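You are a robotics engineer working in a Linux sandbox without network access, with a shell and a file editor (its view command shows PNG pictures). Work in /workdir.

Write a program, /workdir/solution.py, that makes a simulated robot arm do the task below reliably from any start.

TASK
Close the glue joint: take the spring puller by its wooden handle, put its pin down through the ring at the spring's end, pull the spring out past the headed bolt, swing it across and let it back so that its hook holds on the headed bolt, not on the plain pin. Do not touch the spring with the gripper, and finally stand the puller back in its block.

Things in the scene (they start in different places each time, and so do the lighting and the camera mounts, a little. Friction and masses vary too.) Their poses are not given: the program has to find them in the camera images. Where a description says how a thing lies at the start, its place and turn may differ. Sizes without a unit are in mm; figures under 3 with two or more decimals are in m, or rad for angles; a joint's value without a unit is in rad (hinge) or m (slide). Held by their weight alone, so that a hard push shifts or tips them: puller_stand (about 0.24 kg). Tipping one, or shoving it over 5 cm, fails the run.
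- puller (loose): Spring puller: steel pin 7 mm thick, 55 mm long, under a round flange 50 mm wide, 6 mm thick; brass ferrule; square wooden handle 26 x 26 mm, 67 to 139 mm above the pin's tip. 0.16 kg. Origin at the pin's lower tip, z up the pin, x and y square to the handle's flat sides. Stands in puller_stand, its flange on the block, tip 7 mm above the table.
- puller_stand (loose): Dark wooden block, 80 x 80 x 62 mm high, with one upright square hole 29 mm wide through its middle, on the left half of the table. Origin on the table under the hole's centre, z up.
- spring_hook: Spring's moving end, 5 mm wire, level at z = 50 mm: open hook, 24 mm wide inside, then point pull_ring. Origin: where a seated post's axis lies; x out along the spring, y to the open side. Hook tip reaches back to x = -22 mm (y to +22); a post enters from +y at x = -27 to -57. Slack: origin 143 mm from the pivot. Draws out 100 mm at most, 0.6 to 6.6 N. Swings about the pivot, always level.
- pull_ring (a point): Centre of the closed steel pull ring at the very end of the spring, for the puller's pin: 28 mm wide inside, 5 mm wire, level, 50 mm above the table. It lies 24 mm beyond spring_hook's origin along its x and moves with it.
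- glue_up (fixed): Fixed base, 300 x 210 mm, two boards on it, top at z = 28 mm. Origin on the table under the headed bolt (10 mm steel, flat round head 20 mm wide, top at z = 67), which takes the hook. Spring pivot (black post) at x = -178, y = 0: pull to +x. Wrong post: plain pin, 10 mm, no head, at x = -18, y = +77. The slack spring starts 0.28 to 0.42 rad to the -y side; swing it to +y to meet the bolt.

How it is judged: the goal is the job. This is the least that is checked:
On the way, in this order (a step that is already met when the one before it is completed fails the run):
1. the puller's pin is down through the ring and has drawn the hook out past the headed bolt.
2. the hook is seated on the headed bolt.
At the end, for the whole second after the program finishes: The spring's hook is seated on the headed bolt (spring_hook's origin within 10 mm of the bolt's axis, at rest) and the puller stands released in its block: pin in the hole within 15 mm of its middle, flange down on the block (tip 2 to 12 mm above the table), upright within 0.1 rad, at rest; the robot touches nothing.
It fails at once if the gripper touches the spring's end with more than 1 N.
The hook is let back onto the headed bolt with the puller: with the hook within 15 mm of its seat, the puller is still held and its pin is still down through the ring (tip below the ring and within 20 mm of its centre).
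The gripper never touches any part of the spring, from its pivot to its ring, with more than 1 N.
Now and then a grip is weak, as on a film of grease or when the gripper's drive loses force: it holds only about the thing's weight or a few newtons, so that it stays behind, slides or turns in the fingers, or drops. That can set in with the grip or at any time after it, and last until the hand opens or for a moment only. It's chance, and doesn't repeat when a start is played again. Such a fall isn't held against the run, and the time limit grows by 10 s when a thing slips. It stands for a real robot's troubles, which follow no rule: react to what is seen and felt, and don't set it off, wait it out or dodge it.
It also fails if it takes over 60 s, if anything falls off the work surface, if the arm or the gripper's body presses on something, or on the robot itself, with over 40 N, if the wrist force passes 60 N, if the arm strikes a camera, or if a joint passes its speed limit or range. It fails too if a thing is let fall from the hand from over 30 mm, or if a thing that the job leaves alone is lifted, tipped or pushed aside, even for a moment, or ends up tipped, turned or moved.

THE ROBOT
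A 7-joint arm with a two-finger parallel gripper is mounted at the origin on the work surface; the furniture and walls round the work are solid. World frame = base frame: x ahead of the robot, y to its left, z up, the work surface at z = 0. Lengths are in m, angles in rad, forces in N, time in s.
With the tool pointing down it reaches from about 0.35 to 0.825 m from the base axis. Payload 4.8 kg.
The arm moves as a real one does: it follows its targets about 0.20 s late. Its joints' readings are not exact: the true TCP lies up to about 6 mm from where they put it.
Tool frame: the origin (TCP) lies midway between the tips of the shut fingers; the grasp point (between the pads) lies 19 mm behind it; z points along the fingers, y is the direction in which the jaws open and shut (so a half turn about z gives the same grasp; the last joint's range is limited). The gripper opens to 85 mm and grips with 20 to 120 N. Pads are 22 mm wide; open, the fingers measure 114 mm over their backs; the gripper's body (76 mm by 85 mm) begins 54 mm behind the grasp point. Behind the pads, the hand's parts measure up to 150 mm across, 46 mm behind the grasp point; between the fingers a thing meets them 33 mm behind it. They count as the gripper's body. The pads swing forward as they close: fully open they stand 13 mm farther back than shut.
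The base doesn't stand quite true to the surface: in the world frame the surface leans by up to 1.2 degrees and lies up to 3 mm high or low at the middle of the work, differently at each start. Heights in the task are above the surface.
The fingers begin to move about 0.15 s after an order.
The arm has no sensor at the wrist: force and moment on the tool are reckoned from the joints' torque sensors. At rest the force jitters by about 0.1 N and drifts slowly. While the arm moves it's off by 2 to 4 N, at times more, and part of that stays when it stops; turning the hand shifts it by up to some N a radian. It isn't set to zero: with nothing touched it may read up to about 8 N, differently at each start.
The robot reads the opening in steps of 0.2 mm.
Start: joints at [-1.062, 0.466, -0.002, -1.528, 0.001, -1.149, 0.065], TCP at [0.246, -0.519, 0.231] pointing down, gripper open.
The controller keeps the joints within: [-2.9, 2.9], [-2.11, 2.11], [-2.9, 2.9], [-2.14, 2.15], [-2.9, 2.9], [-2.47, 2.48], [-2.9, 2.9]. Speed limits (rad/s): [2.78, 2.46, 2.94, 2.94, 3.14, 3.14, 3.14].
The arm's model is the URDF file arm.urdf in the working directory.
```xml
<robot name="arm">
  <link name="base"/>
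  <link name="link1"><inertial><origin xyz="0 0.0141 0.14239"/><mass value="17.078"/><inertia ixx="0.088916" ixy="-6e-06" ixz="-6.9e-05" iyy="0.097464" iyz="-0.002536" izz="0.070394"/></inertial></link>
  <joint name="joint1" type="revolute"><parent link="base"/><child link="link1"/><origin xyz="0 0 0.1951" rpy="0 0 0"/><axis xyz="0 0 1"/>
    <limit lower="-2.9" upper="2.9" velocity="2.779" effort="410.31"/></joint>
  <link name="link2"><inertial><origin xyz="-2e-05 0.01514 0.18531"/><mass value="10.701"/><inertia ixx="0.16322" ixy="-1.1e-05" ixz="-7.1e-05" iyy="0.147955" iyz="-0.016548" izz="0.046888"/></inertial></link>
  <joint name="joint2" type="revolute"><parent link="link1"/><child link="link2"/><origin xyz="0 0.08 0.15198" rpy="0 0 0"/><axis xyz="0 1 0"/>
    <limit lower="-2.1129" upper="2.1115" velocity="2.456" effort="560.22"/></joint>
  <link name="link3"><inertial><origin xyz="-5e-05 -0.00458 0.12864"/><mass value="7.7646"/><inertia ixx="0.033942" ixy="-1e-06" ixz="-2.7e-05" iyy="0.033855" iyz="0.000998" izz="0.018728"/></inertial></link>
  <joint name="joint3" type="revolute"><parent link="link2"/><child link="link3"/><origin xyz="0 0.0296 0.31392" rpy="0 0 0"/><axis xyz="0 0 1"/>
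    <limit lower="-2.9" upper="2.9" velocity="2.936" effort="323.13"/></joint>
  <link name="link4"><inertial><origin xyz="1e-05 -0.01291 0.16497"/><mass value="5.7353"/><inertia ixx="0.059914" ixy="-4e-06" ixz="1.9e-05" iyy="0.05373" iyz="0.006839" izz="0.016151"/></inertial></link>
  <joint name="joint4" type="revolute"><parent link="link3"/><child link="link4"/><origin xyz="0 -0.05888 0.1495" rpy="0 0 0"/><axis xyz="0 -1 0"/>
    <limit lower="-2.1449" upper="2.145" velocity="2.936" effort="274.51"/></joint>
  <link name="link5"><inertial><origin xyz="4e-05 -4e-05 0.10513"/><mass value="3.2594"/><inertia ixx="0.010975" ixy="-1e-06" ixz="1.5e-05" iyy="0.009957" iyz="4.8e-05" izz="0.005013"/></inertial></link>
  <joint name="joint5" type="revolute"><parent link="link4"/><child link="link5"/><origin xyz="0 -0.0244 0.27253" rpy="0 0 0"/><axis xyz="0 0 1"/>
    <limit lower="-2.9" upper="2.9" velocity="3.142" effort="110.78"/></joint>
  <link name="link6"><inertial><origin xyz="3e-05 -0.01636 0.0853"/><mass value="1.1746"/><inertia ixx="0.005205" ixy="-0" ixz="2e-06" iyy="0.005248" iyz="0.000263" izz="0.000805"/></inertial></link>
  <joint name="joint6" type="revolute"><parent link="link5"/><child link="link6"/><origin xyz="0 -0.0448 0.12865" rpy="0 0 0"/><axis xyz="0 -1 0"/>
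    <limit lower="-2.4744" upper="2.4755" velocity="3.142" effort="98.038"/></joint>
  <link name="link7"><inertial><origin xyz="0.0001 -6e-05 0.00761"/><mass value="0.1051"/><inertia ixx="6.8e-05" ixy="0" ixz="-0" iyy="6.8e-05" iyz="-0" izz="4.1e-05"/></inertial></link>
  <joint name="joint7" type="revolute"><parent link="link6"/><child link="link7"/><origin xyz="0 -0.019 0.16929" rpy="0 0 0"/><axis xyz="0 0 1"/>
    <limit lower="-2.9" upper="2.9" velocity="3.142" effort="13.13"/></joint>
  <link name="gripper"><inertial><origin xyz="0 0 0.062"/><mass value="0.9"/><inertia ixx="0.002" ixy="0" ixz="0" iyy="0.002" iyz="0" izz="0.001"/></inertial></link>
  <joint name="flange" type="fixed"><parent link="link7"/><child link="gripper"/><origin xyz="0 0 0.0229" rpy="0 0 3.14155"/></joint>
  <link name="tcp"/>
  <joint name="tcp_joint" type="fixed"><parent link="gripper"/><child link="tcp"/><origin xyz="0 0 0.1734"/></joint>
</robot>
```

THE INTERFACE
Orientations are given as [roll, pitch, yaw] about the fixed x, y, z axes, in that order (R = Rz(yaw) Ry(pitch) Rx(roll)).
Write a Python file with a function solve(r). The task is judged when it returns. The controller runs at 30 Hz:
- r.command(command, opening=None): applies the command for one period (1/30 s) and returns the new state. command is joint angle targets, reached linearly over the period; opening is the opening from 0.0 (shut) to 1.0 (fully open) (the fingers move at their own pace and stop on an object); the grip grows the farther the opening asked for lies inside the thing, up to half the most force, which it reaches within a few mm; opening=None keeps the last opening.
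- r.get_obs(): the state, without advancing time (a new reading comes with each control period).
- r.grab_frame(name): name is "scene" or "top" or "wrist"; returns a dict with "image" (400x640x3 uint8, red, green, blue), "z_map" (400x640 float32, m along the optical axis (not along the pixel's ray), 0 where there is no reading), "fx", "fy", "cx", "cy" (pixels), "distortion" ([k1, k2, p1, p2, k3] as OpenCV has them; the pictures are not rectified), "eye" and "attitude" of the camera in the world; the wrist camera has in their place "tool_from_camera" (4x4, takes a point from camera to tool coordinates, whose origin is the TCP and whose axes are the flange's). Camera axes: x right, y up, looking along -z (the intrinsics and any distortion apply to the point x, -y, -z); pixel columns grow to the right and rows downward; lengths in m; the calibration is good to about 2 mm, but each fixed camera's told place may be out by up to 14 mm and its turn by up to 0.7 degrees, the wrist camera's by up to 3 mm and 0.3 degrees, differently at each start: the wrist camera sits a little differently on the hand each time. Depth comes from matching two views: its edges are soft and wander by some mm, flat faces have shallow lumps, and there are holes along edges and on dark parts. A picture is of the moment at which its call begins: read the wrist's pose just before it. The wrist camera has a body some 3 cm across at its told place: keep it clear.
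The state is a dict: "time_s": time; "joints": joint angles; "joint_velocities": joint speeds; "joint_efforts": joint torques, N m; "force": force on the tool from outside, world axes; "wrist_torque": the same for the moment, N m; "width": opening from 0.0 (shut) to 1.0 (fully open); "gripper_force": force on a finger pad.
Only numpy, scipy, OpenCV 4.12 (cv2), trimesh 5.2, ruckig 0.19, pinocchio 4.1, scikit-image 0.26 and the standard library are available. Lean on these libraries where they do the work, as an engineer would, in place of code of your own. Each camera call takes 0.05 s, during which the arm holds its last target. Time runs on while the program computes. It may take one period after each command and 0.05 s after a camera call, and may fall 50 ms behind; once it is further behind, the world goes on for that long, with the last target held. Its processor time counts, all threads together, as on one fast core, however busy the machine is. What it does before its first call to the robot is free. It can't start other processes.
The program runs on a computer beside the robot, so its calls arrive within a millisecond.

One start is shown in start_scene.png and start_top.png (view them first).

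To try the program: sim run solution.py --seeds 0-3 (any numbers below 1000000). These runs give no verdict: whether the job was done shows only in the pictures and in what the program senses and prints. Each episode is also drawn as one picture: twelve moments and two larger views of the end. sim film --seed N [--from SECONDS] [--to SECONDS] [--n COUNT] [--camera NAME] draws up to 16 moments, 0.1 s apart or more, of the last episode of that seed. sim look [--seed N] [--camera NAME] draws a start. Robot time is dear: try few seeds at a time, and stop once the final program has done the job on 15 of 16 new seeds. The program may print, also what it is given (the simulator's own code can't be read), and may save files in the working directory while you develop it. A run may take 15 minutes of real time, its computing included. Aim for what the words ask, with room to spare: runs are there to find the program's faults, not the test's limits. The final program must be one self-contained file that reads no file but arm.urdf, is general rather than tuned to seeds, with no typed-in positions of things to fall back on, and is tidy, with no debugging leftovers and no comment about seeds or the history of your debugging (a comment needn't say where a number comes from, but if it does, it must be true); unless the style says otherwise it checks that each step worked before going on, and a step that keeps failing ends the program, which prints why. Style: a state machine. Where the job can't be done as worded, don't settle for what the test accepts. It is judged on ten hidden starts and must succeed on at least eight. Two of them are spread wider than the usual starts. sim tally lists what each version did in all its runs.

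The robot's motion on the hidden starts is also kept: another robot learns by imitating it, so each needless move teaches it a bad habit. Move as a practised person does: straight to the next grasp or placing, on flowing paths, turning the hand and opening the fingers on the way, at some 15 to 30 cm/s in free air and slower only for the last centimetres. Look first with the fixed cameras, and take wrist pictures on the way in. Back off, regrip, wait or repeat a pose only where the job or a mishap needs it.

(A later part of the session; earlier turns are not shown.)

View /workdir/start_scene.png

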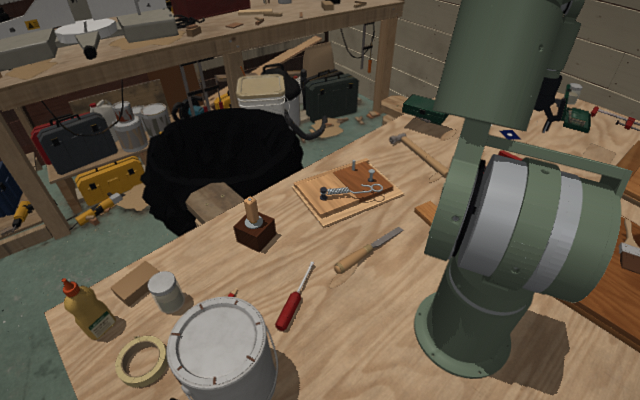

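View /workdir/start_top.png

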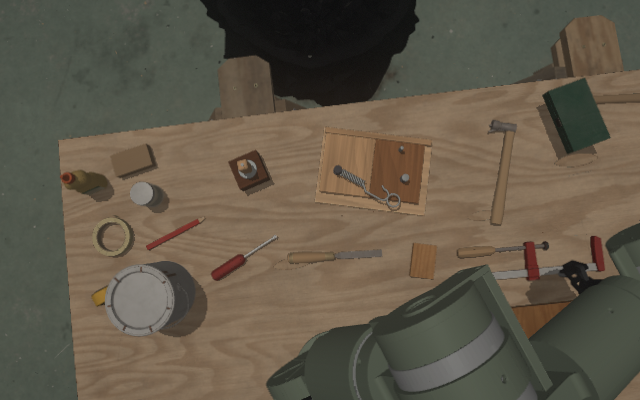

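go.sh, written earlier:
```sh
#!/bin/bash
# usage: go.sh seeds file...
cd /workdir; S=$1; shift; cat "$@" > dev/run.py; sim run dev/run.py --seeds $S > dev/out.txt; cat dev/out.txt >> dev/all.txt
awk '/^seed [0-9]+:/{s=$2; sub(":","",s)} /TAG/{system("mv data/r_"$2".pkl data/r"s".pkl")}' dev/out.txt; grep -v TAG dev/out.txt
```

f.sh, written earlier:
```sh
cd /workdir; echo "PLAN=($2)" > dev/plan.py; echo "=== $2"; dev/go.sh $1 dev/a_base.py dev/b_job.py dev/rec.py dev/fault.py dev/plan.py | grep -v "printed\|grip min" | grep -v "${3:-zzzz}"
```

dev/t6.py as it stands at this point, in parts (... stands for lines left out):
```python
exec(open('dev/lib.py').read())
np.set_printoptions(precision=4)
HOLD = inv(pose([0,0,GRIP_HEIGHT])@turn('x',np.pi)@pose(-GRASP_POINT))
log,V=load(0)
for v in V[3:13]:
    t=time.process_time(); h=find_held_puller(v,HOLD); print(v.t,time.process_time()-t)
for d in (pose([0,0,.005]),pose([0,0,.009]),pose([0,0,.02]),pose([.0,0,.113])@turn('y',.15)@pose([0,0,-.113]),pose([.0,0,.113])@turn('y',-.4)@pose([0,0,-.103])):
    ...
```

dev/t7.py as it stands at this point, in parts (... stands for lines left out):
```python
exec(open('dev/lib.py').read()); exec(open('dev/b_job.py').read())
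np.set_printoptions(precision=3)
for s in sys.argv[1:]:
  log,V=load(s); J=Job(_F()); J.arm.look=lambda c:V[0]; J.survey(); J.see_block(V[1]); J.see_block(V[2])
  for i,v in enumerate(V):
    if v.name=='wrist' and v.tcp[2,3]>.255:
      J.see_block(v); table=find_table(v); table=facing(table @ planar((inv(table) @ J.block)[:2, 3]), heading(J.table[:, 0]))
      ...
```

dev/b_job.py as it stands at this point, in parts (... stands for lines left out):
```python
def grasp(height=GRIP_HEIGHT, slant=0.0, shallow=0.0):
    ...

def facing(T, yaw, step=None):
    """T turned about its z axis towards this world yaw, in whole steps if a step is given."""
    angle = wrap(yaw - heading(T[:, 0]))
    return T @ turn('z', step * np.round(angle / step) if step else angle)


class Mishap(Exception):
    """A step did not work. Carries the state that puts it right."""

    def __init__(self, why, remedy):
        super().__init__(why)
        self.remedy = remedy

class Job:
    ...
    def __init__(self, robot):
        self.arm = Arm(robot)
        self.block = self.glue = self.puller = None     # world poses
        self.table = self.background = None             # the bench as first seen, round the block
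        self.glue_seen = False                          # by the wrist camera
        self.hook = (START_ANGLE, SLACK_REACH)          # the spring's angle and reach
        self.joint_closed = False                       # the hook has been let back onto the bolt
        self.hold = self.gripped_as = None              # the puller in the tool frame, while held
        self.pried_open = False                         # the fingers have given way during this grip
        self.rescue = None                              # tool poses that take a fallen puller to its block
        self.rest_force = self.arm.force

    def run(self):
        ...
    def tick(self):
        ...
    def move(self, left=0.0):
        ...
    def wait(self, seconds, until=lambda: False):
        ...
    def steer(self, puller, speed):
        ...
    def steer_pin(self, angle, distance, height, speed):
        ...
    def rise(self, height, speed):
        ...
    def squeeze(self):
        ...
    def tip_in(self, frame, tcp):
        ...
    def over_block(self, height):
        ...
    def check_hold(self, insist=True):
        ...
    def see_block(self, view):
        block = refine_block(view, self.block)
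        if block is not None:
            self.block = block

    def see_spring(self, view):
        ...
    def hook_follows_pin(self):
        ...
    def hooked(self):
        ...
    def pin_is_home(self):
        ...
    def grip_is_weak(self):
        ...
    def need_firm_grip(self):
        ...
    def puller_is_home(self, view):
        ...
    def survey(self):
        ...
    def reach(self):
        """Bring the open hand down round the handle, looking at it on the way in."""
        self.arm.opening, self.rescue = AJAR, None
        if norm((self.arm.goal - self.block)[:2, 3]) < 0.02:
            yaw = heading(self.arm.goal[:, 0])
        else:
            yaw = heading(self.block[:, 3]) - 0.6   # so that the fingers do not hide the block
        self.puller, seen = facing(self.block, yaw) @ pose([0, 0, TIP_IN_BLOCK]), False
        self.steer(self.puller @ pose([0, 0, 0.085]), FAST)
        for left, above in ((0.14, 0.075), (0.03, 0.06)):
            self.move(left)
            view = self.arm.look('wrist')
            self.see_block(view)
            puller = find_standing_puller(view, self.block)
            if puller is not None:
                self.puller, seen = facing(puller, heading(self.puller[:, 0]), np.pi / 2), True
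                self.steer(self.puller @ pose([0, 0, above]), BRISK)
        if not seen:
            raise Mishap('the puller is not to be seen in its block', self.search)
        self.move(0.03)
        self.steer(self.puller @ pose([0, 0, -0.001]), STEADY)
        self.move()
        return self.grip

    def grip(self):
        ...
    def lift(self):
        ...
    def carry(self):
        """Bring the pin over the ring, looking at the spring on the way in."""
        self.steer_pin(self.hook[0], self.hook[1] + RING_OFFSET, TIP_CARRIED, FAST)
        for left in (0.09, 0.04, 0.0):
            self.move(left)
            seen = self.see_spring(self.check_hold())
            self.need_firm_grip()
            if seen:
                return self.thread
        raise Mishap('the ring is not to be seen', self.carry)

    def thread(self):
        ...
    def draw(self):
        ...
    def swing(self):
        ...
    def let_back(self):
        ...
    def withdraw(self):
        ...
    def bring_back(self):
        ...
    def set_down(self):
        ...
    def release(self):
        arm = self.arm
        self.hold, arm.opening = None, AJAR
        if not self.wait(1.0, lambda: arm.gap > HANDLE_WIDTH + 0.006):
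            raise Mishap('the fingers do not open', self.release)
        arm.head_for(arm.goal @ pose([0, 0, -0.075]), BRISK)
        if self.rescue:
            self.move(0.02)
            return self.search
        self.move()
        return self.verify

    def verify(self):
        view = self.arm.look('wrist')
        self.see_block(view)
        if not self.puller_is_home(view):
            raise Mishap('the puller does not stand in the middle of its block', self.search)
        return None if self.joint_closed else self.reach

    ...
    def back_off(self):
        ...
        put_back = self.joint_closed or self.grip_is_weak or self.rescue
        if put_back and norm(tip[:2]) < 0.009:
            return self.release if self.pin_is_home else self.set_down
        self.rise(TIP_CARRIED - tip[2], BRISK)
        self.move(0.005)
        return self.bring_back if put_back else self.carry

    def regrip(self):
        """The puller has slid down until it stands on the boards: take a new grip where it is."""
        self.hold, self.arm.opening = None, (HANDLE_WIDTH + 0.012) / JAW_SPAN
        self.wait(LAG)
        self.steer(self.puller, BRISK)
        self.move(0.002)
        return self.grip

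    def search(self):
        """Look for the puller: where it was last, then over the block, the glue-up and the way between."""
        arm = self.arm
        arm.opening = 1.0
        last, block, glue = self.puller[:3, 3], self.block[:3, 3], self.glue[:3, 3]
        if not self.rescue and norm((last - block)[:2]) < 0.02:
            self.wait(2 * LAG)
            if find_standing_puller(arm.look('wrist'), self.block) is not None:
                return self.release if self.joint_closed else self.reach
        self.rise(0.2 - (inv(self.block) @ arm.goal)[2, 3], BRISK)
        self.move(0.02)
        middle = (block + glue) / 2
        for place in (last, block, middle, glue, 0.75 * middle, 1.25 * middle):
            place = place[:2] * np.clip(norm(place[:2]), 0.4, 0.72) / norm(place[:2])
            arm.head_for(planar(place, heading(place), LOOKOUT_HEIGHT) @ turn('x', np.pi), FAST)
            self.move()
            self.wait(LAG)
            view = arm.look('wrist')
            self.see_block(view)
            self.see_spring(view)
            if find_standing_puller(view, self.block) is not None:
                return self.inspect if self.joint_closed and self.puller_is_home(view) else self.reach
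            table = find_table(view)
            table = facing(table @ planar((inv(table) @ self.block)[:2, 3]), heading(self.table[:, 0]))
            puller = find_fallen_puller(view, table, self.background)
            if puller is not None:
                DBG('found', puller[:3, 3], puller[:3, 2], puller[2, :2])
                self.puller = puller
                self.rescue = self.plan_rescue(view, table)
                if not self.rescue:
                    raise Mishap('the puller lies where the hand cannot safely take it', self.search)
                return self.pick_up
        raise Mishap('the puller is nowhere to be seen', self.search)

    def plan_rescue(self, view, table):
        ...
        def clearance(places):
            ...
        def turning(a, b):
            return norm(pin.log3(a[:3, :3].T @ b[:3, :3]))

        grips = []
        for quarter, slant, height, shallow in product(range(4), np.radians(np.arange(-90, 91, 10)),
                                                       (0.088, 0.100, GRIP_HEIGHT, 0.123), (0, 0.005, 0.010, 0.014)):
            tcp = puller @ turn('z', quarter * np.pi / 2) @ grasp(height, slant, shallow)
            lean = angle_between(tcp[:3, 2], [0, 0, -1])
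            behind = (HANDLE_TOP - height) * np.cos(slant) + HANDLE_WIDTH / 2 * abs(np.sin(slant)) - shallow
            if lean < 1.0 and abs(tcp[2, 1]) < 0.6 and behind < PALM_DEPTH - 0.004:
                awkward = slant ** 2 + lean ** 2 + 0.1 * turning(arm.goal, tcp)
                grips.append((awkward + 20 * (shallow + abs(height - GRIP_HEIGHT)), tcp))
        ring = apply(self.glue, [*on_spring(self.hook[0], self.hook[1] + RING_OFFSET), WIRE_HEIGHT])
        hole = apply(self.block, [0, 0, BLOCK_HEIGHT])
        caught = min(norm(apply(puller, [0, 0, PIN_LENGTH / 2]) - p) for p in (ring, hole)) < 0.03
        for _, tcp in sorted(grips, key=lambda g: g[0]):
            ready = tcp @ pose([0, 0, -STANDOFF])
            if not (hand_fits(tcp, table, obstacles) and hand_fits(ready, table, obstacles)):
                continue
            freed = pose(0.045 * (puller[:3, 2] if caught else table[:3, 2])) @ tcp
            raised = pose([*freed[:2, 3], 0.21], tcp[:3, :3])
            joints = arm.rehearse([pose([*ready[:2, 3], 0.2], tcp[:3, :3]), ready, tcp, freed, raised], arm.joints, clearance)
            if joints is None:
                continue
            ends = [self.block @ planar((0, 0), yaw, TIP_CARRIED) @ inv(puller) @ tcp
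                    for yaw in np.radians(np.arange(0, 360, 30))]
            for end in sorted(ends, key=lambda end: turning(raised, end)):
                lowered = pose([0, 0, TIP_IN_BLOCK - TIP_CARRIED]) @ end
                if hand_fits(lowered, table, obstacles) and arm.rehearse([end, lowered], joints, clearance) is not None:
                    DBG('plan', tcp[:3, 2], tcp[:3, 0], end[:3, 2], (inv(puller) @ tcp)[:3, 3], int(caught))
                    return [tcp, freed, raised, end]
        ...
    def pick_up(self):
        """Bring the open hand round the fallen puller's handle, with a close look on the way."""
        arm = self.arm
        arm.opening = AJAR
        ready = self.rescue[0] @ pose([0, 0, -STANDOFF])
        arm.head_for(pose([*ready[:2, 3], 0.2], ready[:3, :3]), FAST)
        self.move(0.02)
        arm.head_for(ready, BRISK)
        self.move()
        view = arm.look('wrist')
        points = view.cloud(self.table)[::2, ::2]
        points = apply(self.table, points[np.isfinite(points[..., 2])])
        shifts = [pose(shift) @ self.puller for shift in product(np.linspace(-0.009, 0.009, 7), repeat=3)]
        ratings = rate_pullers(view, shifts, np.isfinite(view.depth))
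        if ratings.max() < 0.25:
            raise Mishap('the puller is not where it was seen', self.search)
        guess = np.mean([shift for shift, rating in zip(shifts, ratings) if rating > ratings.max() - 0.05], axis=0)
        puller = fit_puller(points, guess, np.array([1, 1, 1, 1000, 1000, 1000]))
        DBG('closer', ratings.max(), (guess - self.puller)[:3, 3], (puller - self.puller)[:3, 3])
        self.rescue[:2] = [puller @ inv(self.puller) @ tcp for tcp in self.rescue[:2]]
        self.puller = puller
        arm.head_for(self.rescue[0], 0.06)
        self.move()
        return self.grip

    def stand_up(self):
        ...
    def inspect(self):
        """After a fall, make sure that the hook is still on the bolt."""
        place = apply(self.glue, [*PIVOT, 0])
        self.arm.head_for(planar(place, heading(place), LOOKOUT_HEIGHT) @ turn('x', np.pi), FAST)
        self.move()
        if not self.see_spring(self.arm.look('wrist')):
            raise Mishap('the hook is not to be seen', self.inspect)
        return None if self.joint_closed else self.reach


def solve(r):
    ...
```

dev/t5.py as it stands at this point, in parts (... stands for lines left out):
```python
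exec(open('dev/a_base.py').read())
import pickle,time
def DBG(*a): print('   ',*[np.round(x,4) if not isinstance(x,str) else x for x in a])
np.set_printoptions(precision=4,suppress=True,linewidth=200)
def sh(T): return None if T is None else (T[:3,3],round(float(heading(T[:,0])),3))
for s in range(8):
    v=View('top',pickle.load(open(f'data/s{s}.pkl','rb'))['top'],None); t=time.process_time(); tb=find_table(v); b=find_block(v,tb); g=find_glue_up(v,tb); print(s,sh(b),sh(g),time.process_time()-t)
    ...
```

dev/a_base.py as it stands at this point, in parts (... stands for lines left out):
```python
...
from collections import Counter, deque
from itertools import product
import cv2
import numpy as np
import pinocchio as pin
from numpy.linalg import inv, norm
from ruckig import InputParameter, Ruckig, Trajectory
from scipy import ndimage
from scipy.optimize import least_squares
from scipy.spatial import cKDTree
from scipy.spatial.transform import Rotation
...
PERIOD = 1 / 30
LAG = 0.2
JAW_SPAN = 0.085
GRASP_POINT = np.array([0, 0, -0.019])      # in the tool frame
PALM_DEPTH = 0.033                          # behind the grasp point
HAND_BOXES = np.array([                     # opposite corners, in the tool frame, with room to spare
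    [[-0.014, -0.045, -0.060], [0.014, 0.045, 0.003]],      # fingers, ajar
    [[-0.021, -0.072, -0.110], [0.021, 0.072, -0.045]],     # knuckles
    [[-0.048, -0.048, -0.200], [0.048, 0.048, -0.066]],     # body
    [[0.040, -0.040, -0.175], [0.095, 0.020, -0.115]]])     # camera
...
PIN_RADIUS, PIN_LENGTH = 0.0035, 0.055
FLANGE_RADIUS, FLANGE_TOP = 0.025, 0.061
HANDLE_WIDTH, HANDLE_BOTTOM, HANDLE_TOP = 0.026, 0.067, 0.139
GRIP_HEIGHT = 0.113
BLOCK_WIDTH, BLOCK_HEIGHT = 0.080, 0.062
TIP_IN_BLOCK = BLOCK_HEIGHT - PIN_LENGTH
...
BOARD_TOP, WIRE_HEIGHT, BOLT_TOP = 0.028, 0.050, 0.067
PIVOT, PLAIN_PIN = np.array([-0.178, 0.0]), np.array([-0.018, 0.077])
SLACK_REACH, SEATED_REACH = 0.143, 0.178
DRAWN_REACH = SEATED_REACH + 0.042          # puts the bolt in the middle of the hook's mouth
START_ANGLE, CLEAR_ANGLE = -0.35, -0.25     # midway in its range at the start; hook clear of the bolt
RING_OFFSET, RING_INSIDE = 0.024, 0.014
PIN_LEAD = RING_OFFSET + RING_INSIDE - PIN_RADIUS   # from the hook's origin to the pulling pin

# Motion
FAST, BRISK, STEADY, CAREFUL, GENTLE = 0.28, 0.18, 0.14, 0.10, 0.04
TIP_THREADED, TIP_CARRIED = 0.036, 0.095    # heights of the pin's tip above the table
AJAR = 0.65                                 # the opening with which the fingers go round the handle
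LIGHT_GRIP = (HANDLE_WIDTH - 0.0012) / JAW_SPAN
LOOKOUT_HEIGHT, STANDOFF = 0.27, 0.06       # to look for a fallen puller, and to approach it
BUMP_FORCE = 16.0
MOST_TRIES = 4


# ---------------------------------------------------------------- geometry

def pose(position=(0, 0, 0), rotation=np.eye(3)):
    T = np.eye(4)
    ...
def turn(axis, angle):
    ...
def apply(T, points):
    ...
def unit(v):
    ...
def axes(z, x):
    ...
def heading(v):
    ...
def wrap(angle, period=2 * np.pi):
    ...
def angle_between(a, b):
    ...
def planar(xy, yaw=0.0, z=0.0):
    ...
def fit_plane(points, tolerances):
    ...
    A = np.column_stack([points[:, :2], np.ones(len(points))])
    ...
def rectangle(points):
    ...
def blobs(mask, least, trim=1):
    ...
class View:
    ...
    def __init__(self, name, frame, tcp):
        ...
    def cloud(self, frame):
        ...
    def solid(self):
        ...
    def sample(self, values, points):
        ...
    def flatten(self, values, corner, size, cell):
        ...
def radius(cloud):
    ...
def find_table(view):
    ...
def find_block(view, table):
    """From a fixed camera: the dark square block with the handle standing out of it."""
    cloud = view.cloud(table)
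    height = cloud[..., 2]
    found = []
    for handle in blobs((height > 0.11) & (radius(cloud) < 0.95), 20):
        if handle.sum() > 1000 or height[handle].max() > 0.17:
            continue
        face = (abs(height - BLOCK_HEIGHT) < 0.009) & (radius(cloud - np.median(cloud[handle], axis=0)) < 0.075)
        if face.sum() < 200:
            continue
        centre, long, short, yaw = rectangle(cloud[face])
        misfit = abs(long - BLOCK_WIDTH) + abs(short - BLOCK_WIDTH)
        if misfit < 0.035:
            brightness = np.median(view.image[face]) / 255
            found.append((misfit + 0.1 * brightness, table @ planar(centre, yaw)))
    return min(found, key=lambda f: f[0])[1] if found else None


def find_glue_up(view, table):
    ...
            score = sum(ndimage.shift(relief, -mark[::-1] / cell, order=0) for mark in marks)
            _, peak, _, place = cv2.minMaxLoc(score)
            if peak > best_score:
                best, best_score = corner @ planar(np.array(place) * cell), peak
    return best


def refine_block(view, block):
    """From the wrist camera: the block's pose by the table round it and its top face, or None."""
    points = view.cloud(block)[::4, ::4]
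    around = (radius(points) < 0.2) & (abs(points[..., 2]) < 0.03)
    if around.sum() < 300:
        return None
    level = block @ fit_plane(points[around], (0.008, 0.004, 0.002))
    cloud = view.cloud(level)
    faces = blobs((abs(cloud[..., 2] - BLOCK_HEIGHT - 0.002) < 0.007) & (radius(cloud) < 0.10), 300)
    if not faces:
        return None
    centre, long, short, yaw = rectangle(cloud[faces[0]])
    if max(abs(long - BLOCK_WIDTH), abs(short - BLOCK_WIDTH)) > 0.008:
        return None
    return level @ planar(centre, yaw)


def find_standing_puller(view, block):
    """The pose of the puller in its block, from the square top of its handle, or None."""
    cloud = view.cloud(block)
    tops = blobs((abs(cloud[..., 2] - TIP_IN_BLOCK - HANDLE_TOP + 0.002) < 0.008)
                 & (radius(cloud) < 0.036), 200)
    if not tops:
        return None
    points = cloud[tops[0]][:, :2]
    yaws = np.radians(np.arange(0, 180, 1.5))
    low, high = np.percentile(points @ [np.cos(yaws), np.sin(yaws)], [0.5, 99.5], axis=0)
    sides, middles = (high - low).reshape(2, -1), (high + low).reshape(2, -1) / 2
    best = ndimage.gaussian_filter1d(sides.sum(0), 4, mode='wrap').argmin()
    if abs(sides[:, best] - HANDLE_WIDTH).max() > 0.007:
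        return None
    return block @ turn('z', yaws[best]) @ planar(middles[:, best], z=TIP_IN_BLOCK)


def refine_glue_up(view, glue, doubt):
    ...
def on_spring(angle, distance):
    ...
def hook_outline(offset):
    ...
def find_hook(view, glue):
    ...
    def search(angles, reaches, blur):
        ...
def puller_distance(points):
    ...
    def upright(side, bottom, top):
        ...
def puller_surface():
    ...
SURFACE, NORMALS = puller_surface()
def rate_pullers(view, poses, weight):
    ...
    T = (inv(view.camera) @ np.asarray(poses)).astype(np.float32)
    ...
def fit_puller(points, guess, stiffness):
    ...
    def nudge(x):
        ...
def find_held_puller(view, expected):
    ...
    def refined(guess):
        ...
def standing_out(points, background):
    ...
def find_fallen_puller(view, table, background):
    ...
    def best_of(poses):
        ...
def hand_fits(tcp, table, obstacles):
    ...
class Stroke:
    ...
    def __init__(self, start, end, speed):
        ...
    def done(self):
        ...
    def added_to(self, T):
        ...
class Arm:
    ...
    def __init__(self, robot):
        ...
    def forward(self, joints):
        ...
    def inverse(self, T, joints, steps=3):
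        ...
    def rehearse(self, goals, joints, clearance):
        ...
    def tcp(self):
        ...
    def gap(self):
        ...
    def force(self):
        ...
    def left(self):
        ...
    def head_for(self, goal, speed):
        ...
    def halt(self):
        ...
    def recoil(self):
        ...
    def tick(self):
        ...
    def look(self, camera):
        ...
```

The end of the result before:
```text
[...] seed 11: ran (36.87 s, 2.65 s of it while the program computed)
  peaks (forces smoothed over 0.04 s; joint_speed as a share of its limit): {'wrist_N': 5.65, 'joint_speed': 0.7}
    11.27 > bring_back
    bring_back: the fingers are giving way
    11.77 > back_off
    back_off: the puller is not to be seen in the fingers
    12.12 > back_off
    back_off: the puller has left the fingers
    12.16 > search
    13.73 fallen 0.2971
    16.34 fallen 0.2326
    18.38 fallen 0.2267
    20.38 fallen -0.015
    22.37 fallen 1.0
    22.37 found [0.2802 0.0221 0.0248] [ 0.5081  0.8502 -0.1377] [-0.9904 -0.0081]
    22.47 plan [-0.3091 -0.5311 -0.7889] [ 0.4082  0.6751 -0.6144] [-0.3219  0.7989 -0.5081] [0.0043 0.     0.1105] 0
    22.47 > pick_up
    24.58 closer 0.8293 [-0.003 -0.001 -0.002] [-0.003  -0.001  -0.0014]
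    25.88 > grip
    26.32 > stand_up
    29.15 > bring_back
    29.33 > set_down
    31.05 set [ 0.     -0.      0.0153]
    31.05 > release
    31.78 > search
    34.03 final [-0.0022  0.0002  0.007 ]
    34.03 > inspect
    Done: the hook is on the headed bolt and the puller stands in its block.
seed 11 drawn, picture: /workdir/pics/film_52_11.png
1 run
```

```bash
cd /workdir; python -c "
exec(open('dev/lib.py').read()); trace(13,10.45,11.7,2)
log,V=load(13); sheet(13,[i for i,v in enumerate(V) if 10.4<v.t<14.5])"; sim film --seed 14 --from 23.5 --to 24.54 --n 6 --camera top; sim film --seed 13 --from 10.6 --to 11.7 --n 8 --camera wrist
```

View /workdir/pics/film_49_14.png

```text
10.53 [501.  -93.3 132.5] [-0.   1.3 -0.9] F [-0.3  0.4  5. ] M [-4.9  1.6 -2.8] w 25.1 g 59.2 o 0.45
10.60 [500.9 -93.2 132.5] [ 0.   1.2 -0.9] F [ 0.1 -0.1  5.2] M [-4.6  1.1 -2.3] w 25.1 g 59.2 o 0.45
10.67 [500.8 -92.8 132.5] [ 0.1  0.9 -0.8] F [0.5 1.7 0.6] M [ 0.6  0.7 -2.2] w 26.4 g 0.7 o 0.45
10.73 [500.8 -92.3 132.4] [ 0.1  0.3 -0.8] F [0.2 2.  0.6] M [ 0.2  0.9 -3. ] w 36.0 g 0.0 o 0.45
10.80 [500.7 -92.  132.4] [ 0.3 -0.1 -1.7] F [ 0.5  2.  -0.1] M [ 0.  -0.1 -2.8] w 38.0 g 0.0 o 0.45
10.87 [500.6 -92.  132.5] [ 0.7 -0.6 -4.5] F [0.3 2.4 0.3] M [ 0.3  0.7 -3.5] w 38.0 g 0.0 o 0.45
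10.93 [501.7 -92.2 132.5] [-0.1 -1.  -8.1] F [1.2 2.7 0.4] M [ 0.4  0.6 -4. ] w 38.0 g 0.0 o 0.45
11.00 [503.5 -92.7 131.8] [ -1.8  -0.9 -10.1] F [0.9 3.7 1.5] M [ 0.3  1.5 -5.3] w 38.0 g 0.0 o 0.45
11.07 [504.1 -93.2 129.4] [-2.2 -0.6 -8.2] F [0.7 2.9 1.2] M [ 0.3  1.1 -4.4] w 38.0 g 0.0 o 0.45
11.13 [502.9 -93.5 125.8] [-1.  -0.3 -3.1] F [-0.4  3.4  1.2] M [ 0.4  2.1 -5.1] w 38.0 g 0.0 o 0.29
11.20 [501.  -93.6 122.8] [ 0.8 -0.2  2.2] F [-0.4  2.2  0.9] M [ 0.2  2.4 -3.2] w 38.0 g 0.0 o 0.29
11.27 [500.  -93.7 121.4] [ 1.8 -0.1  4.8] F [-0.5  3.   1. ] M [ 0.2  2.6 -4.6] w 32.1 g 0.0 o 0.29
11.33 [499.9 -93.4 121.3] [ 2.  -0.4  5. ] F [-0.2  3.1  1.1] M [ 0.3  2.2 -4.5] w 25.1 g 0.0 o 0.29
11.40 [499.8 -93.3 121.4] [ 2.1 -0.5  5. ] F [-0.2  3.1  1.1] M [ 0.2  1.8 -4.5] w 24.7 g 0.0 o 0.29
11.47 [499.7 -93.3 121.5] [ 2.2 -0.5  4.9] F [-0.4  3.3  1.6] M [ 0.4  2.5 -4.7] w 24.7 g 0.0 o 0.29
11.53 [499.8 -93.4 122. ] [ 2.1 -0.4  4.4] F [-0.6  2.9  1.2] M [ 0.2  1.8 -4.2] w 24.7 g 0.0 o 0.29
11.60 [499.8 -93.5 122.7] [ 2.1 -0.4  3.6] F [-0.5  3.   0.4] M [ 0.2  0.5 -4.5] w 24.7 g 0.0 o 0.29
11.67 [499.3 -93.5 123.6] [ 2.6 -0.4  2.8] F [-0.7  2.   0.3] M [ 0.1  0.6 -2.9] w 24.7 g 0.0 o 0.29
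picture: /workdir/pics/part_0_14.png
picture: /workdir/pics/part_1_13.png
```

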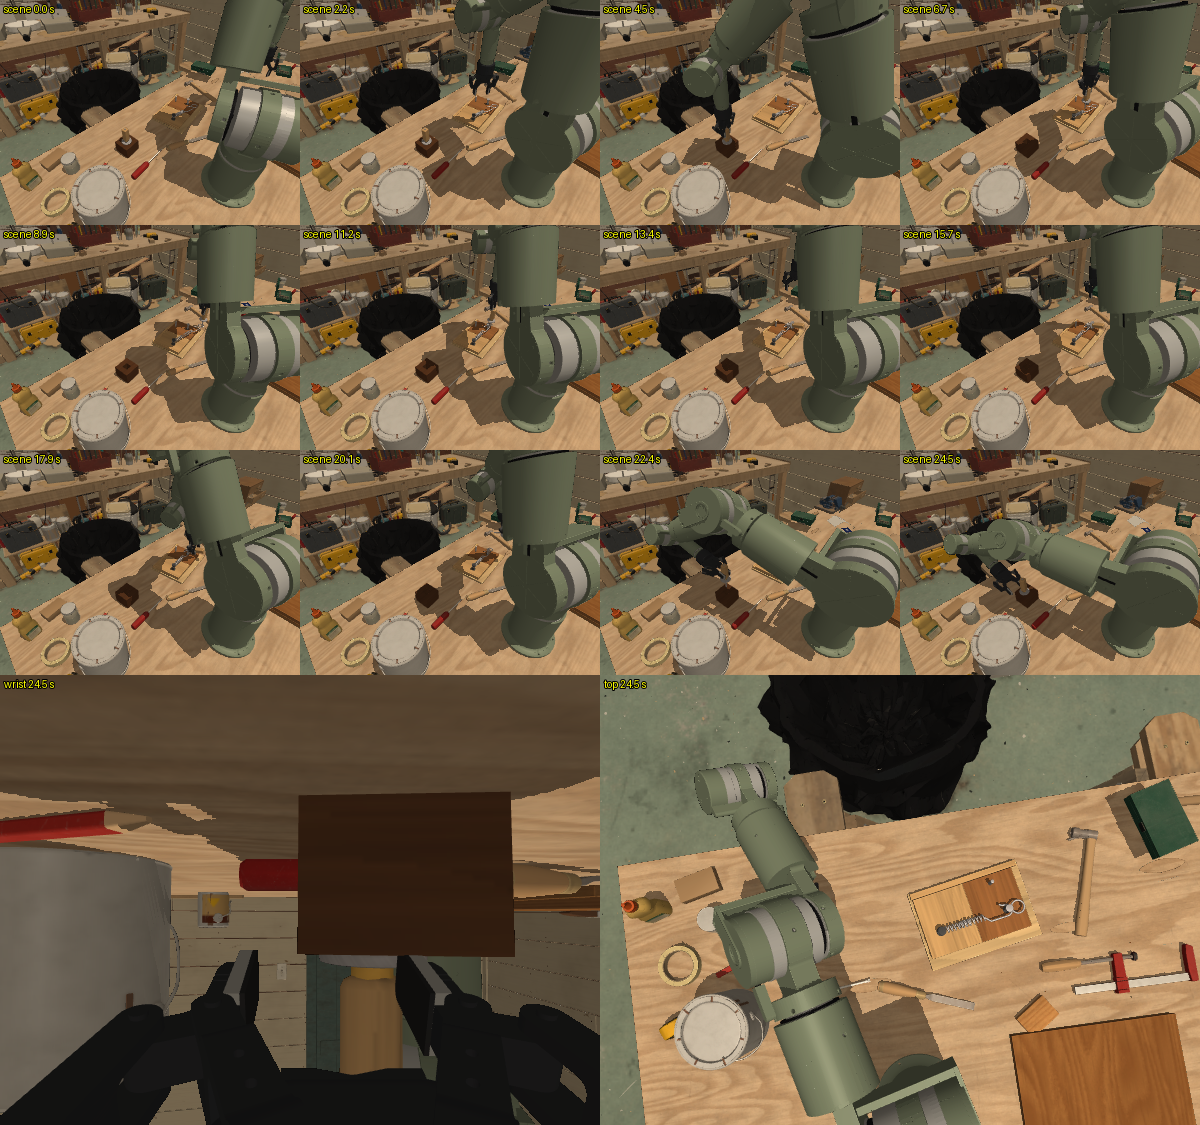

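```bash
cd /workdir; python - <<'E'
def rep(s,a,b):
    assert s.count(a)==1,(a,s.count(a)); return s.replace(a,b)
s=open('dev/b_job.py').read()
s=rep(s,"""                if hand_fits(lowered, table, obstacles) and arm.rehearse([end, lowered], joints, clearance) is not None:
""","""                away = lowered @ pose([0, 0, -RETREAT - 0.015])
                path = [end, lowered, away, at_height(away, SAFE_HEIGHT), lookout(self.block[:3, 3])]
                if hand_fits(lowered, table, obstacles) and arm.rehearse(path, joints, clearance) is not None:
""")
s=rep(s,"arm.goal @ pose([0, 0, -0.075])","arm.goal @ pose([0, 0, -RETREAT])")
s=rep(s,"pose([*freed[:2, 3], 0.21], tcp[:3, :3])","at_height(freed, SAFE_HEIGHT)")
s=rep(s,"""            joints = arm.rehearse([pose([*ready[:2, 3], 0.2], tcp[:3, :3]), ready, tcp, freed, raised], arm.joints, clearance)
""","""            joints = arm.rehearse([at_height(ready, SAFE_HEIGHT), ready, tcp, freed, raised], arm.joints, clearance)
""")
s=rep(s,"pose([*ready[:2, 3], 0.2], ready[:3, :3])","at_height(ready, SAFE_HEIGHT)")
s=rep(s,"self.rise(0.2 - (inv(self.block) @ arm.goal)[2, 3], BRISK)","self.rise(SAFE_HEIGHT - arm.goal[2, 3], BRISK)")
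s=rep(s,"""            place = place[:2] * np.clip(norm(place[:2]), 0.4, 0.72) / norm(place[:2])
            arm.head_for(planar(place, heading(place), LOOKOUT_HEIGHT) @ turn('x', np.pi), FAST)
""","""            arm.head_for(lookout(place), FAST)
""")
s=rep(s,"""        place = apply(self.glue, [*PIVOT, 0])
        self.arm.head_for(planar(place, heading(place), LOOKOUT_HEIGHT) @ turn('x', np.pi), FAST)
""","""        self.arm.head_for(lookout(apply(self.glue, [*PIVOT, 0])), FAST)
""")
s=rep(s,"(last, block, middle, glue, 0.75 * middle, 1.25 * middle)","(last, 0.7 * last, 1.25 * last, block, middle, glue, 0.7 * middle)")
s=rep(s,"where it was last, then","round where it was last, then")
s=rep(s,"class Mishap(",'''def at_height(T, z):
    return pose([*T[:2, 3], z], T[:3, :3])


def lookout(place):
    """The tool pose from which the wrist camera overlooks this place."""
    xy = unit(place[:2]) * np.clip(norm(place[:2]), 0.35, 0.72)
    return planar(xy, heading(xy), LOOKOUT_HEIGHT) @ turn('x', np.pi)


class Mishap(''')
a=s.index("    def regrip("); b=s.index("    def search(")
s=s[:a]+'''    def regrip(self):
        """The puller has slid down onto the boards. If it will not lift, grip anew before it can topple."""
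        self.rise(0.009, GENTLE)
        self.move()
        self.wait(2 * LAG)
        self.check_hold()
        if self.tip_in(self.glue, self.arm.tcp)[2] < BOARD_TOP + 0.003:
            hold, self.hold = self.hold, None
            self.arm.opening = AJAR
            self.wait(3 * PERIOD)
            self.arm.opening = LIGHT_GRIP
            self.rise(0.004, GENTLE)
            self.wait(2 * LAG)
            self.hold, self.arm.opening = hold, 0.0
        self.rise(TIP_CARRIED - self.tip_in(self.glue, self.arm.goal)[2], BRISK)
        self.move()
        return self.back_off

'''+s[b:]
open('dev/b_job.py','w').write(s)
s=open('dev/a_base.py').read()
s=rep(s,"BUMP_FORCE =","SAFE_HEIGHT, RETREAT = 0.21, 0.075          # to turn the hand freely, and to clear the released handle\nBUMP_FORCE =")
open('dev/a_base.py','w').write(s)
E
export OMP_NUM_THREADS=1 OPENBLAS_NUM_THREADS=1; python dev/t7.py 14 13 17 11 B A| grep -v fallen
```

```text
14 12 (array([ 0.518, -0.253,  0.037]), array([-0.928, -0.18 ,  0.326]), array([-0.885,  0.331])) 0.776490599
    plan [ 0.262 -0.258 -0.93 ] [-0.92  -0.357 -0.16 ] [-0.23  -0.832 -0.505] [0.012 0.    0.093] 0
   plan True 0.763128072
13 12 (array([ 0.537, -0.079,  0.035]), array([-0.872, -0.337,  0.354]), array([-0.935, -0.022])) 0.7191280170000001
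    plan [ 0.301  0.136 -0.944] [-0.886 -0.326 -0.33 ] [-0.072 -0.76  -0.645] [0.015 0.    0.101] 0
   plan True 0.2684083629999998
13 18 None 0.6216247500000001
13 19 None 0.616478335
13 22 None 0.5890928080000002
17 6 (array([ 0.326, -0.147,  0.026]), array([ 0.75 , -0.65 , -0.123]), array([-0.99 , -0.064])) 0.728524739
    plan [-0.492  0.352 -0.796] [ 0.582 -0.547 -0.602] [ 0.046 -0.856 -0.515] [ 0.004 -0.     0.098] 0
   plan True 0.13294465099999986
17 12 None 0.7197071060000004
17 13 None 0.6846116220000003
11 12 None 0.6788375010000003
11 13 None 0.7330478510000003
11 14 None 0.7066979609999997
11 15 None 0.6293207829999989
11 16 (array([0.28 , 0.022, 0.025]), array([ 0.508,  0.85 , -0.138]), array([-0.99 , -0.008])) 0.6557402129999996
    plan [-0.309 -0.531 -0.789] [ 0.408  0.675 -0.614] [-0.678  0.527 -0.512] [0.004 0.    0.111] 0
   plan True 0.16518581499999918
11 22 None 0.658442023000001
11 23 None 0.6487439879999997
11 26 None 0.7013696389999993
B 4 (array([0.315, 0.075, 0.033]), array([ 0.558, -0.815, -0.156]), array([-0.987, -0.039])) 0.6308738340000009
    plan [-0.304  0.378 -0.874] [-0.483  0.73   0.484] [-0.801  0.5   -0.327] [ 0.005 -0.     0.111] 0
   plan True 0.2648379910000003
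B 5 (array([0.316, 0.076, 0.033]), array([ 0.535, -0.83 , -0.161]), array([-0.986, -0.031])) 0.7033693789999997
    plan [-0.205  0.26  -0.944] [-0.507  0.796  0.33 ] [-0.841  0.517 -0.158] [0.005 0.    0.112] 0
   plan True 0.7027569619999987
B 11 None 0.6153847279999987
B 12 None 0.6066773040000015
A 13 (array([0.329, 0.273, 0.023]), array([ 0.977,  0.177, -0.122]), array([0.992, 0.02 ])) 0.6675560050000016
   plan False 0.8494144349999999
A 19 (array([0.691, 0.258, 0.028]), array([-0.978,  0.14 , -0.155]), array([0.988, 0.014])) 0.7106617710000016
    plan [ 0.323 -0.033 -0.946] [ 0.936 -0.136  0.324] [-0.78   0.597 -0.188] [-0.005  0.     0.099] 0
   plan True 0.16654022300000193
A 20 (array([0.692, 0.258, 0.028]), array([-0.978,  0.136, -0.156]), array([-0.987,  0.043])) 0.7408168259999997
    plan [ 0.316 -0.087 -0.945] [ 0.938 -0.122  0.325] [-0.77   0.61  -0.188] [0.009 0.    0.086] 0
   plan True 0.2495010870000023
A 21 (array([0.691, 0.257, 0.029]), array([-0.976,  0.143, -0.164]), array([-0.986,  0.034])) 0.7208781070000008
    plan [ 0.324 -0.082 -0.943] [ 0.934 -0.131  0.332] [-0.776  0.601 -0.19 ] [0.009 0.    0.086] 0
   plan True 0.26695610300000183
A 22 (array([0.691, 0.256, 0.026]), array([-0.979,  0.139, -0.147]), array([ 0.989, -0.009])) 0.5919067379999987
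    plan [ 0.312 -0.053 -0.949] [ 0.939 -0.131  0.317] [-0.776  0.601 -0.19 ] [-0.009 -0.     0.111] 0
   plan True 0.1253330080000019
A 23 (array([0.691, 0.257, 0.028]), array([-0.976,  0.149, -0.159]), array([-0.987,  0.03 ])) 0.6731454079999999
    plan [ 0.32  -0.079 -0.944] [ 0.935 -0.137  0.328] [-0.772  0.607 -0.187] [0.009 0.    0.086] 0
   plan True 0.26189560999999983
A 24 (array([0.691, 0.256, 0.027]), array([-0.977,  0.144, -0.159]), array([-0.986, -0.038])) 0.6150898170000012
    plan [ 0.33  -0.01  -0.944] [ 0.933 -0.145  0.328] [-0.772  0.607 -0.187] [0.005 0.    0.112] 0
   plan True 0.13000511999999986
A 25 (array([0.692, 0.257, 0.028]), array([-0.976,  0.155, -0.153]), array([ 0.987, -0.037])) 0.654160491999999
    plan [ 0.313 -0.087 -0.946] [ 0.936 -0.141  0.323] [-0.779  0.598 -0.187] [-0.009  0.     0.086] 0
   plan True 0.24746146500000066
A 26 None 0.669389357
A 27 (array([0.69 , 0.256, 0.026]), array([-0.979,  0.138, -0.152]), array([-0.988,  0.012])) 0.5914764269999999
    plan [ 0.316 -0.057 -0.947] [ 0.938 -0.13   0.321] [-0.784  0.591 -0.189] [0.009 0.    0.098] 0
   plan True 0.16412468300000072
A 28 (array([0.691, 0.258, 0.027]), array([-0.978,  0.145, -0.148]), array([-0.989,  0.023])) 0.7066710020000002
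    plan [ 0.31  -0.069 -0.948] [ 0.939 -0.135  0.317] [-0.777  0.602 -0.186] [0.009 0.    0.086] 0
   plan True 0.2633418609999971
A 31 (array([0.692, 0.258, 0.028]), array([-0.978,  0.137, -0.155]), array([-0.988,  0.016])) 0.6941694070000004
    plan [ 0.319 -0.06  -0.946] [ 0.937 -0.128  0.324] [-0.774  0.605 -0.187] [0.009 0.    0.098] 0
   plan True 0.17864374899999902
```

```bash
cd /workdir; python - <<'E'
def rep(s,a,b):
    assert s.count(a)==1,(a,s.count(a)); return s.replace(a,b)
s=open('dev/b_job.py').read()
s=rep(s,"""        for left in (0.09, 0.04, 0.0):
            self.move(left)
""","""        for left, higher in ((0.09, 0.0), (0.04, 0.0), (0.0, 0.08)):
            if higher:
                self.rise(higher, BRISK)
            self.move(left)
""")
s=rep(s,"""        block = refine_block(view, self.block)
        if block is not None:
            self.block = block
""","""        self.block, centred = refine_block(view, self.block)
        self.block_seen |= centred
        DBG('block', int(centred))
""")
s=rep(s,"""                self.steer(self.puller @ pose([0, 0, above]), BRISK)
""","""                self.steer(self.puller @ pose([0, 0, above]), BRISK)
                if not self.block_seen:
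                    self.block = puller @ pose([0, 0, -TIP_IN_BLOCK])
""")
s=rep(s,"self.glue_seen = False                          #","self.block_seen = self.glue_seen = False        #")
open('dev/b_job.py','w').write(s)
s=open('dev/a_base.py').read()
a=s.index("def refine_block"); b=s.index("def find_standing_puller")
f=s[a:b]
f=rep(f,"by the table round it and its top face, or None.","on the table, and whether its top face confirms its place.")
f=f.replace("return None","return block, False",1).replace("return None","return level, False").replace("planar(centre, yaw)","planar(centre, yaw), True")
s=s[:a]+f+s[b:]
s=rep(s,"(radius(cloud) < 0.036)","(radius(cloud) < 0.06)")
s=rep(s,"MOST_TRIES = 4","MOST_TRIES = 5")
open('dev/a_base.py','w').write(s)
E
X="hold \[\|hook -\?0"; dev/f.sh 14 "'withdraw',0.0,0.5,28" "$X"; dev/f.sh 13 "'let_back',0.6,0.25,29" "$X"
cat > dev/plan.py <<'E'
PLAN=('let_back',); _W=[1]
def FAULT(s,o):
    t=s.r.get_obs()['time_s']
    if 'let_back' in _S and t>_S['let_back']+.8 and _W[0]:
        if o>.5: _W[0]=0
        else: return 26.2/85
    return o
E
dev/go.sh 18 dev/a_base.py dev/b_job.py dev/rec.py dev/fault.py dev/plan.py
```

```text
=== 'withdraw',0.0,0.5,28
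seed 14: ran (29.92 s, 1.81 s of it while the program computed)
  peaks (forces smoothed over 0.04 s; joint_speed as a share of its limit): {'wrist_N': 11.75, 'joint_speed': 0.41}
    10.62 > withdraw
    withdraw: the grip is weak
    11.17 > back_off
    back_off: the puller is not to be seen in the fingers
    11.52 > back_off
    back_off: the puller has left the fingers
    11.55 > search
    13.03 block 0
    13.50 fallen 0.6683
    13.50 found [ 0.5189 -0.2519  0.0364] [-0.9247 -0.1864  0.3318] [-0.8956  0.2961]
    14.79 plan [-0.0825 -0.332  -0.9397] [ 0.9535  0.2479 -0.1713] [-0.9434  0.2693 -0.1937] [0.0187 0.     0.0967] 1
    14.79 > pick_up
    16.54 closer 1.0 [-0.0038  0.0015  0.0008] [-0.0027  0.0012  0.0004]
    17.77 > grip
    18.21 > stand_up
    21.68 > bring_back
    21.76 block 0
    21.86 > set_down
    22.41 block 0
    22.79 block 0
    23.11 block 0
    23.54 set [ 0.0014 -0.      0.0158]
    23.54 > release
    24.27 > search
    26.73 block 1
    26.73 final [ 0.0034 -0.0004  0.007 ]
    26.73 > inspect
    Done: the hook is on the headed bolt and the puller stands in its block.
seed 14 drawn, picture: /workdir/pics/film_53_14.png
1 run
=== 'let_back',0.6,0.25,29
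seed 13: ran (18.23 s)
  peaks (forces smoothed over 0.04 s; joint_speed as a share of its limit): {'wrist_N': 5.95, 'joint_speed': 0.19}
     9.10 > let_back
    let_back: the grip is weak
    10.15 > back_off
    10.45 > regrip
    12.10 > back_off
    12.40 > bring_back
    13.72 block 1
    13.95 > set_down
    14.50 block 1
    14.88 block 1
    15.20 block 1
    15.67 set [0.     0.0001 0.0155]
    15.67 > release
    16.73 > verify
    16.78 block 1
    16.78 final [0.001 0.001 0.007]
    Done: the hook is on the headed bolt and the puller stands in its block.
seed 13 drawn, picture: /workdir/pics/film_54_13.png
1 run
seed 18: ran (21.5 s, 0.2 s of it while the program computed)
  peaks (forces smoothed over 0.04 s; joint_speed as a share of its limit): {'wrist_N': 5.91, 'joint_speed': 0.36}
  printed:
    carry: the grip is weak
    16.78 > let_back
    17.80 hold [-0.0002  0.0006  0.0962] [0.     0.0039 0.    ] 0.6842
    17.80 hook 0.004 0.179 0.508
    17.80 > withdraw
    18.35 hold [0.0045 0.0006 0.0958] [ 0.     -0.0325 -0.    ] -0.3421
    18.35 hold [0.0076 0.0006 0.1231] [ 0.     0.066 -0.   ] 0.7
    18.40 hook 0.004 0.179 0.4281
    withdraw: the grip is weak
    18.40 > back_off
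    18.65 hold [0.0076 0.0006 0.1231] [ 0. -0. -0.] -1.0
    18.65 hold [-0.1591  0.0006  0.076 ] [-0.      0.9974 -0.    ] -0.359
    18.65 hook 0.019 0.1795 0.7149
    18.70 hold [0.0076 0.0006 0.1231] [-0. -0.  0.] -1.0
    18.70 hold [-0.1567  0.0006  0.0766] [-0.      1.0026 -0.    ] -0.4
    back_off: the puller is not to be seen in the fingers
    18.70 > back_off
    18.95 hold [0.0076 0.0006 0.1231] [-0. -0.  0.] -1.0
    18.95 hold [-0.1575  0.0006  0.074 ] [-0.      0.9973 -0.    ] -0.359
    19.00 hook -0.002 0.177 0.598
    19.05 hold [0.0076 0.0006 0.1231] [-0. -0.  0.] -1.0
    19.05 hold [-0.1567  0.0006  0.0803] [-0.      0.9934 -0.    ] -0.4
    back_off: the puller is not to be seen in the fingers
    19.05 > back_off
    19.30 hold [0.0076 0.0006 0.1231] [-0.  0.  0.] -0.95
    19.30 hold [-0.1463  0.0006  0.0675] [-0.      0.9996 -0.    ] -0.425
    19.30 hook -0.008 0.1785 0.6111
    19.35 hold [0.0076 0.0006 0.1231] [-0. -0.  0.] -1.0
    19.35 hold [-0.1567  0.0006  0.0803] [-0.      0.9837 -0.    ] -0.4103
    back_off: the puller is not to be seen in the fingers
    19.35 > back_off
    19.60 hold [0.0076 0.0006 0.1231] [-0. -0.  0.] -1.0
    19.60 hold [-0.1588  0.0006  0.0776] [-0.      1.0005 -0.    ] -0.3846
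    19.65 hook -0.005 0.178 0.5948
    19.70 hold [0.0076 0.0006 0.1231] [-0. -0.  0.] -1.0
    19.70 hold [-0.1577  0.0006  0.0743] [-0.      0.9959 -0.    ] -0.359
    back_off: the puller is not to be seen in the fingers
    19.70 > back_off
    19.95 hold [0.0043 0.0006 0.1228] [-0.     0.003  0.   ] -1.0
    19.95 hold [-0.1597  0.0006  0.0749] [-0.  1. -0.] -0.3333
    19.95 hook -0.002 0.1765 0.609
    20.05 hold [0.0041 0.0006 0.1228] [ 0.     0.003 -0.   ] -1.0
    20.05 hold [-0.1602  0.0006  0.0751] [-0.      1.0004 -0.    ] -0.359
    back_off: the puller is not to be seen in the fingers
    Giving up: back_off keeps failing (the puller is not to be seen in the fingers).
    grip min (12, 6.1)
seed 18 drawn, picture: /workdir/pics/film_55_18.png
1 run
```

```bash
cd /workdir; python -c "
exec(open('dev/lib.py').read()); exec(open('dev/b_job.py').read()); trace(18,5.0,10,4)
log,V=load(18); h=inv(grasp()); np.set_printoptions(precision=4)
for v in V:
  if 5<v.t<11: print(v.t); h=find_held_puller(v,h)
for v in V[1:-3]:
  c=v.cloud(v.tcp); print(v.t,round(v.obs['width']*85),(abs(c-GRASP_POINT)<[.03,.005,.025]).all(-1).sum(),end='; ')
"
```

```text
5.02 [431.4 293.8 129.4] [ 1.2  0.9 35.7] F [ 0.7 -4.8 -3.7] M [-1.8 -2.   6. ] w 25.2 g 58.8 o 0.00
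5.20 [432.6 295.1 163.9] [-0.4 -1.6 24.1] F [-0.6 -5.7 -1.4] M [-1.   0.   8.3] w 25.2 g 58.8 o 0.00
5.33 [433.3 295.6 183.6] [ -1.1 -12.4   6.6] F [ 0.2 -5.8 -1.3] M [-0.9 -0.2  8.6] w 25.2 g 58.8 o 0.00
5.47 [433.4 290.8 191.1] [ -0.6 -31.9  -2.1] F [-0.8 -4.7 -2.2] M [-0.9 -0.2  8. ] w 25.2 g 58.8 o 0.00
5.60 [435.  273.3 191.3] [ -1.6 -49.9  -4. ] F [-0.3 -1.2 -0.9] M [1.4 0.1 4.8] w 25.2 g 58.8 o 0.00
5.73 [433.  238.4 186.6] [  1.1 -52.2  -1.2] F [-0.9 -3.4 -1.8] M [0.2 0.6 5.7] w 25.2 g 58.7 o 0.00
5.87 [433.1 200.4 185.8] [  1.6 -51.5  -2.2] F [-3.  -3.1 -2.7] M [-1.6 -0.7  7.4] w 25.2 g 58.8 o 0.00
6.00 [434.6 163.8 185.7] [  0.9 -52.2  -3.8] F [-1.1 -3.7 -0.3] M [1.2 1.3 5.5] w 25.4 g 43.1 o 0.00
6.13 [435.  126.7 183.8] [  1.1 -52.4  -3.8] F [-0.7 -4.2 -1.1] M [0.4 0.5 4.9] w 25.1 g 63.2 o 0.00
6.32 [435.5  75.4 181.2] [  1.1 -24.4  -2.3] F [-0.6 -4.2 -1.4] M [-0.7  0.4  3.3] w 25.1 g 63.4 o 0.00
6.45 [436.3  53.2 181. ] [ 0.3 -2.1 -2.1] F [-0.8 -4.2 -0.4] M [0.4 1.  2.8] w 25.1 g 63.4 o 0.00
6.68 [436.9  51.4 180.7] [-0.4 -0.4  0.4] F [-0.7 -2.9 -0.8] M [1.3 0.8 3. ] w 25.1 g 63.4 o 0.00
6.82 [436.9  51.3 180.7] [-0.5 -0.4  9.8] F [-0.7 -2.6 -1. ] M [1.  0.6 2.9] w 25.1 g 63.4 o 0.00
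6.95 [431.6  50.3 181.3] [ 4.6  1.4 15.6] F [-1.3 -3.4 -1.9] M [0.2 0.9 3. ] w 25.1 g 63.5 o 0.00
7.08 [431.5  51.6 188.8] [ 4.5 10.4  8.5] F [-1.5 -3.9 -1. ] M [0.8 0.7 4.4] w 25.1 g 63.5 o 0.00
7.22 [435.9  56.8 196.7] [-0.2 29.6  0.9] F [-2.7 -3.7 -0.3] M [0.5 0.6 6.2] w 25.1 g 63.5 o 0.00
7.35 [436.3  74.4 198.6] [-0.9 47.4 -0.6] F [-0.8 -5.3 -1.1] M [0.2 0.6 4. ] w 25.1 g 63.5 o 0.00
7.48 [436.2 105.2 200.6] [-1.3 53.9 -2.1] F [ 0.1 -4.3 -2.6] M [-2.3 -0.5  2.3] w 25.1 g 63.5 o 0.00
7.62 [436.2 141.6 202.1] [-1.7 54.9 -3.2] F [ 0.  -3.   0.4] M [3.1 1.4 1.9] w 25.1 g 63.5 o 0.00
7.80 [435.3 192.9 202.5] [-1.4 50.  -3.2] F [-1.5 -2.4 -0.8] M [1.4 0.8 3.9] w 25.1 g 63.5 o 0.00
7.93 [434.9 227.7 202.3] [-0.9 49.1 -7.3] F [-1.1 -5.1 -1.2] M [0.1 0.7 4.4] w 25.1 g 63.5 o 0.00
8.07 [435.4 261.8 200.6] [-1.3 30.2 -8.2] F [ 2.1 -2.7 -0.3] M [ 2.5  0.5 -1. ] w 25.1 g 63.5 o 0.00
8.20 [434.3 284.3 195.8] [-0.2 10.5 -7.7] F [-1.3 -1.  -1.9] M [0.4 0.3 3.2] w 25.1 g 63.5 o 0.00
8.33 [433.1 291.4 191.1] [  1.3   3.5 -17.1] F [ 0.1 -3.   0.7] M [3.4 1.3 1.9] w 25.1 g 63.5 o 0.00
8.47 [437.  297.7 184.3] [ -2.3  -2.6 -23.7] F [-0.2 -1.6  0.2] M [2.3 0.5 2.3] w 25.1 g 63.5 o 0.00
8.65 [436.  296.6 164.5] [-1.3 -1.5 -8.1] F [-2.3 -1.5 -2.6] M [-0.6  0.2  4.6] w 25.1 g 63.5 o 0.00
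8.78 [433.9 294.4 155.7] [ 0.6  0.6 -7.3] F [ 0.2 -4.6 -1.5] M [0.4 0.7 1.9] w 25.1 g 63.5 o 0.00
8.92 [435.8 295.7 152.6] [ -1.6  -0.7 -12.8] F [-0.5 -5.  -1.3] M [-0.1  0.2  4.2] w 25.1 g 63.5 o 0.00
9.10 [435.3 294.3 143.1] [-1.1  0.6 -7.7] F [ 0.1 -5.5 -2.4] M [-1.2 -0.   2.9] w 25.1 g 63.5 o 0.00
9.23 [435.2 294.  137.3] [-1.2  0.8 -9.2] F [-0.3 -3.5  0.2] M [2.9 1.3 2.9] w 25.1 g 63.5 o 0.00
9.42 [434.2 294.3 129.6] [-0.   0.6 -5.5] F [-1.5 -3.9 -0.8] M [1.4 1.1 4.7] w 25.1 g 63.5 o 0.00
9.55 [434.3 294.7 125.7] [ 0.2  0.4 -6.6] F [-0.7 -4.4 -0.2] M [2.1 1.  3.9] w 25.1 g 63.5 o 0.00
9.68 [434.6 295.1 121.7] [-0.1  0.  -3.3] F [-1.1 -2.6  0.2] M [3.2 1.4 3.5] w 25.1 g 63.5 o 0.00
9.82 [434.1 294.8 118.5] [ 0.4  0.3 -0.1] F [-1.8 -2.1 -0.1] M [2.8 1.4 4.2] w 25.1 g 63.5 o 0.65
9.95 [434.3 294.7 117.9] [0.3 0.4 0.5] F [-2.1 -2.7  2.2] M [3.2 1.6 5. ] w 31.1 g 0.0 o 0.65
5.0833
    hold [-0.0024 -0.0006  0.0966] [ 0.      0.0029 -0.    ] 0.6842
6.2
    hold [-0.0016  0.0003  0.1023] [ 0.     -0.0081  0.    ] 0.6842
6.45
    hold [-0.0019  0.0002  0.1022] [0.    0.003 0.   ] 0.6579
6.5
    hold [-0.0012 -0.      0.1022] [ 0.     -0.0064 -0.    ] 0.6053
7.7167
    hold [-0.002  -0.      0.1022] [-0.      0.0067 -0.    ] 0.6842
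8.5333
    hold [-0.0016  0.0002  0.1022] [-0.     -0.0032 -0.    ] 0.6579
8.9167
    hold [-0.0015 -0.0002  0.1023] [ 0.     -0.0004  0.    ] 0.7105
9.2333
    hold [-0.0018  0.0003  0.1024] [-0.      0.0029  0.    ] 0.6842
10.8167
    hold [-0.0049  0.0003  0.103 ] [-0.      0.0559  0.    ] -0.9714
    hold [-0.1423  0.0003  0.0581] [ 0.      1.0075 -0.    ] -0.3871
10.9
Traceback (most recent call last):
  File "<string>", line 5, in <module>
    if 5<v.t<11: print(v.t); h=find_held_puller(v,h)
                               ~~~~~~~~~~~~~~~~^^^^^
  File "<string>", line 393, in find_held_puller
TypeError: 'NoneType' object is not subscriptable
```

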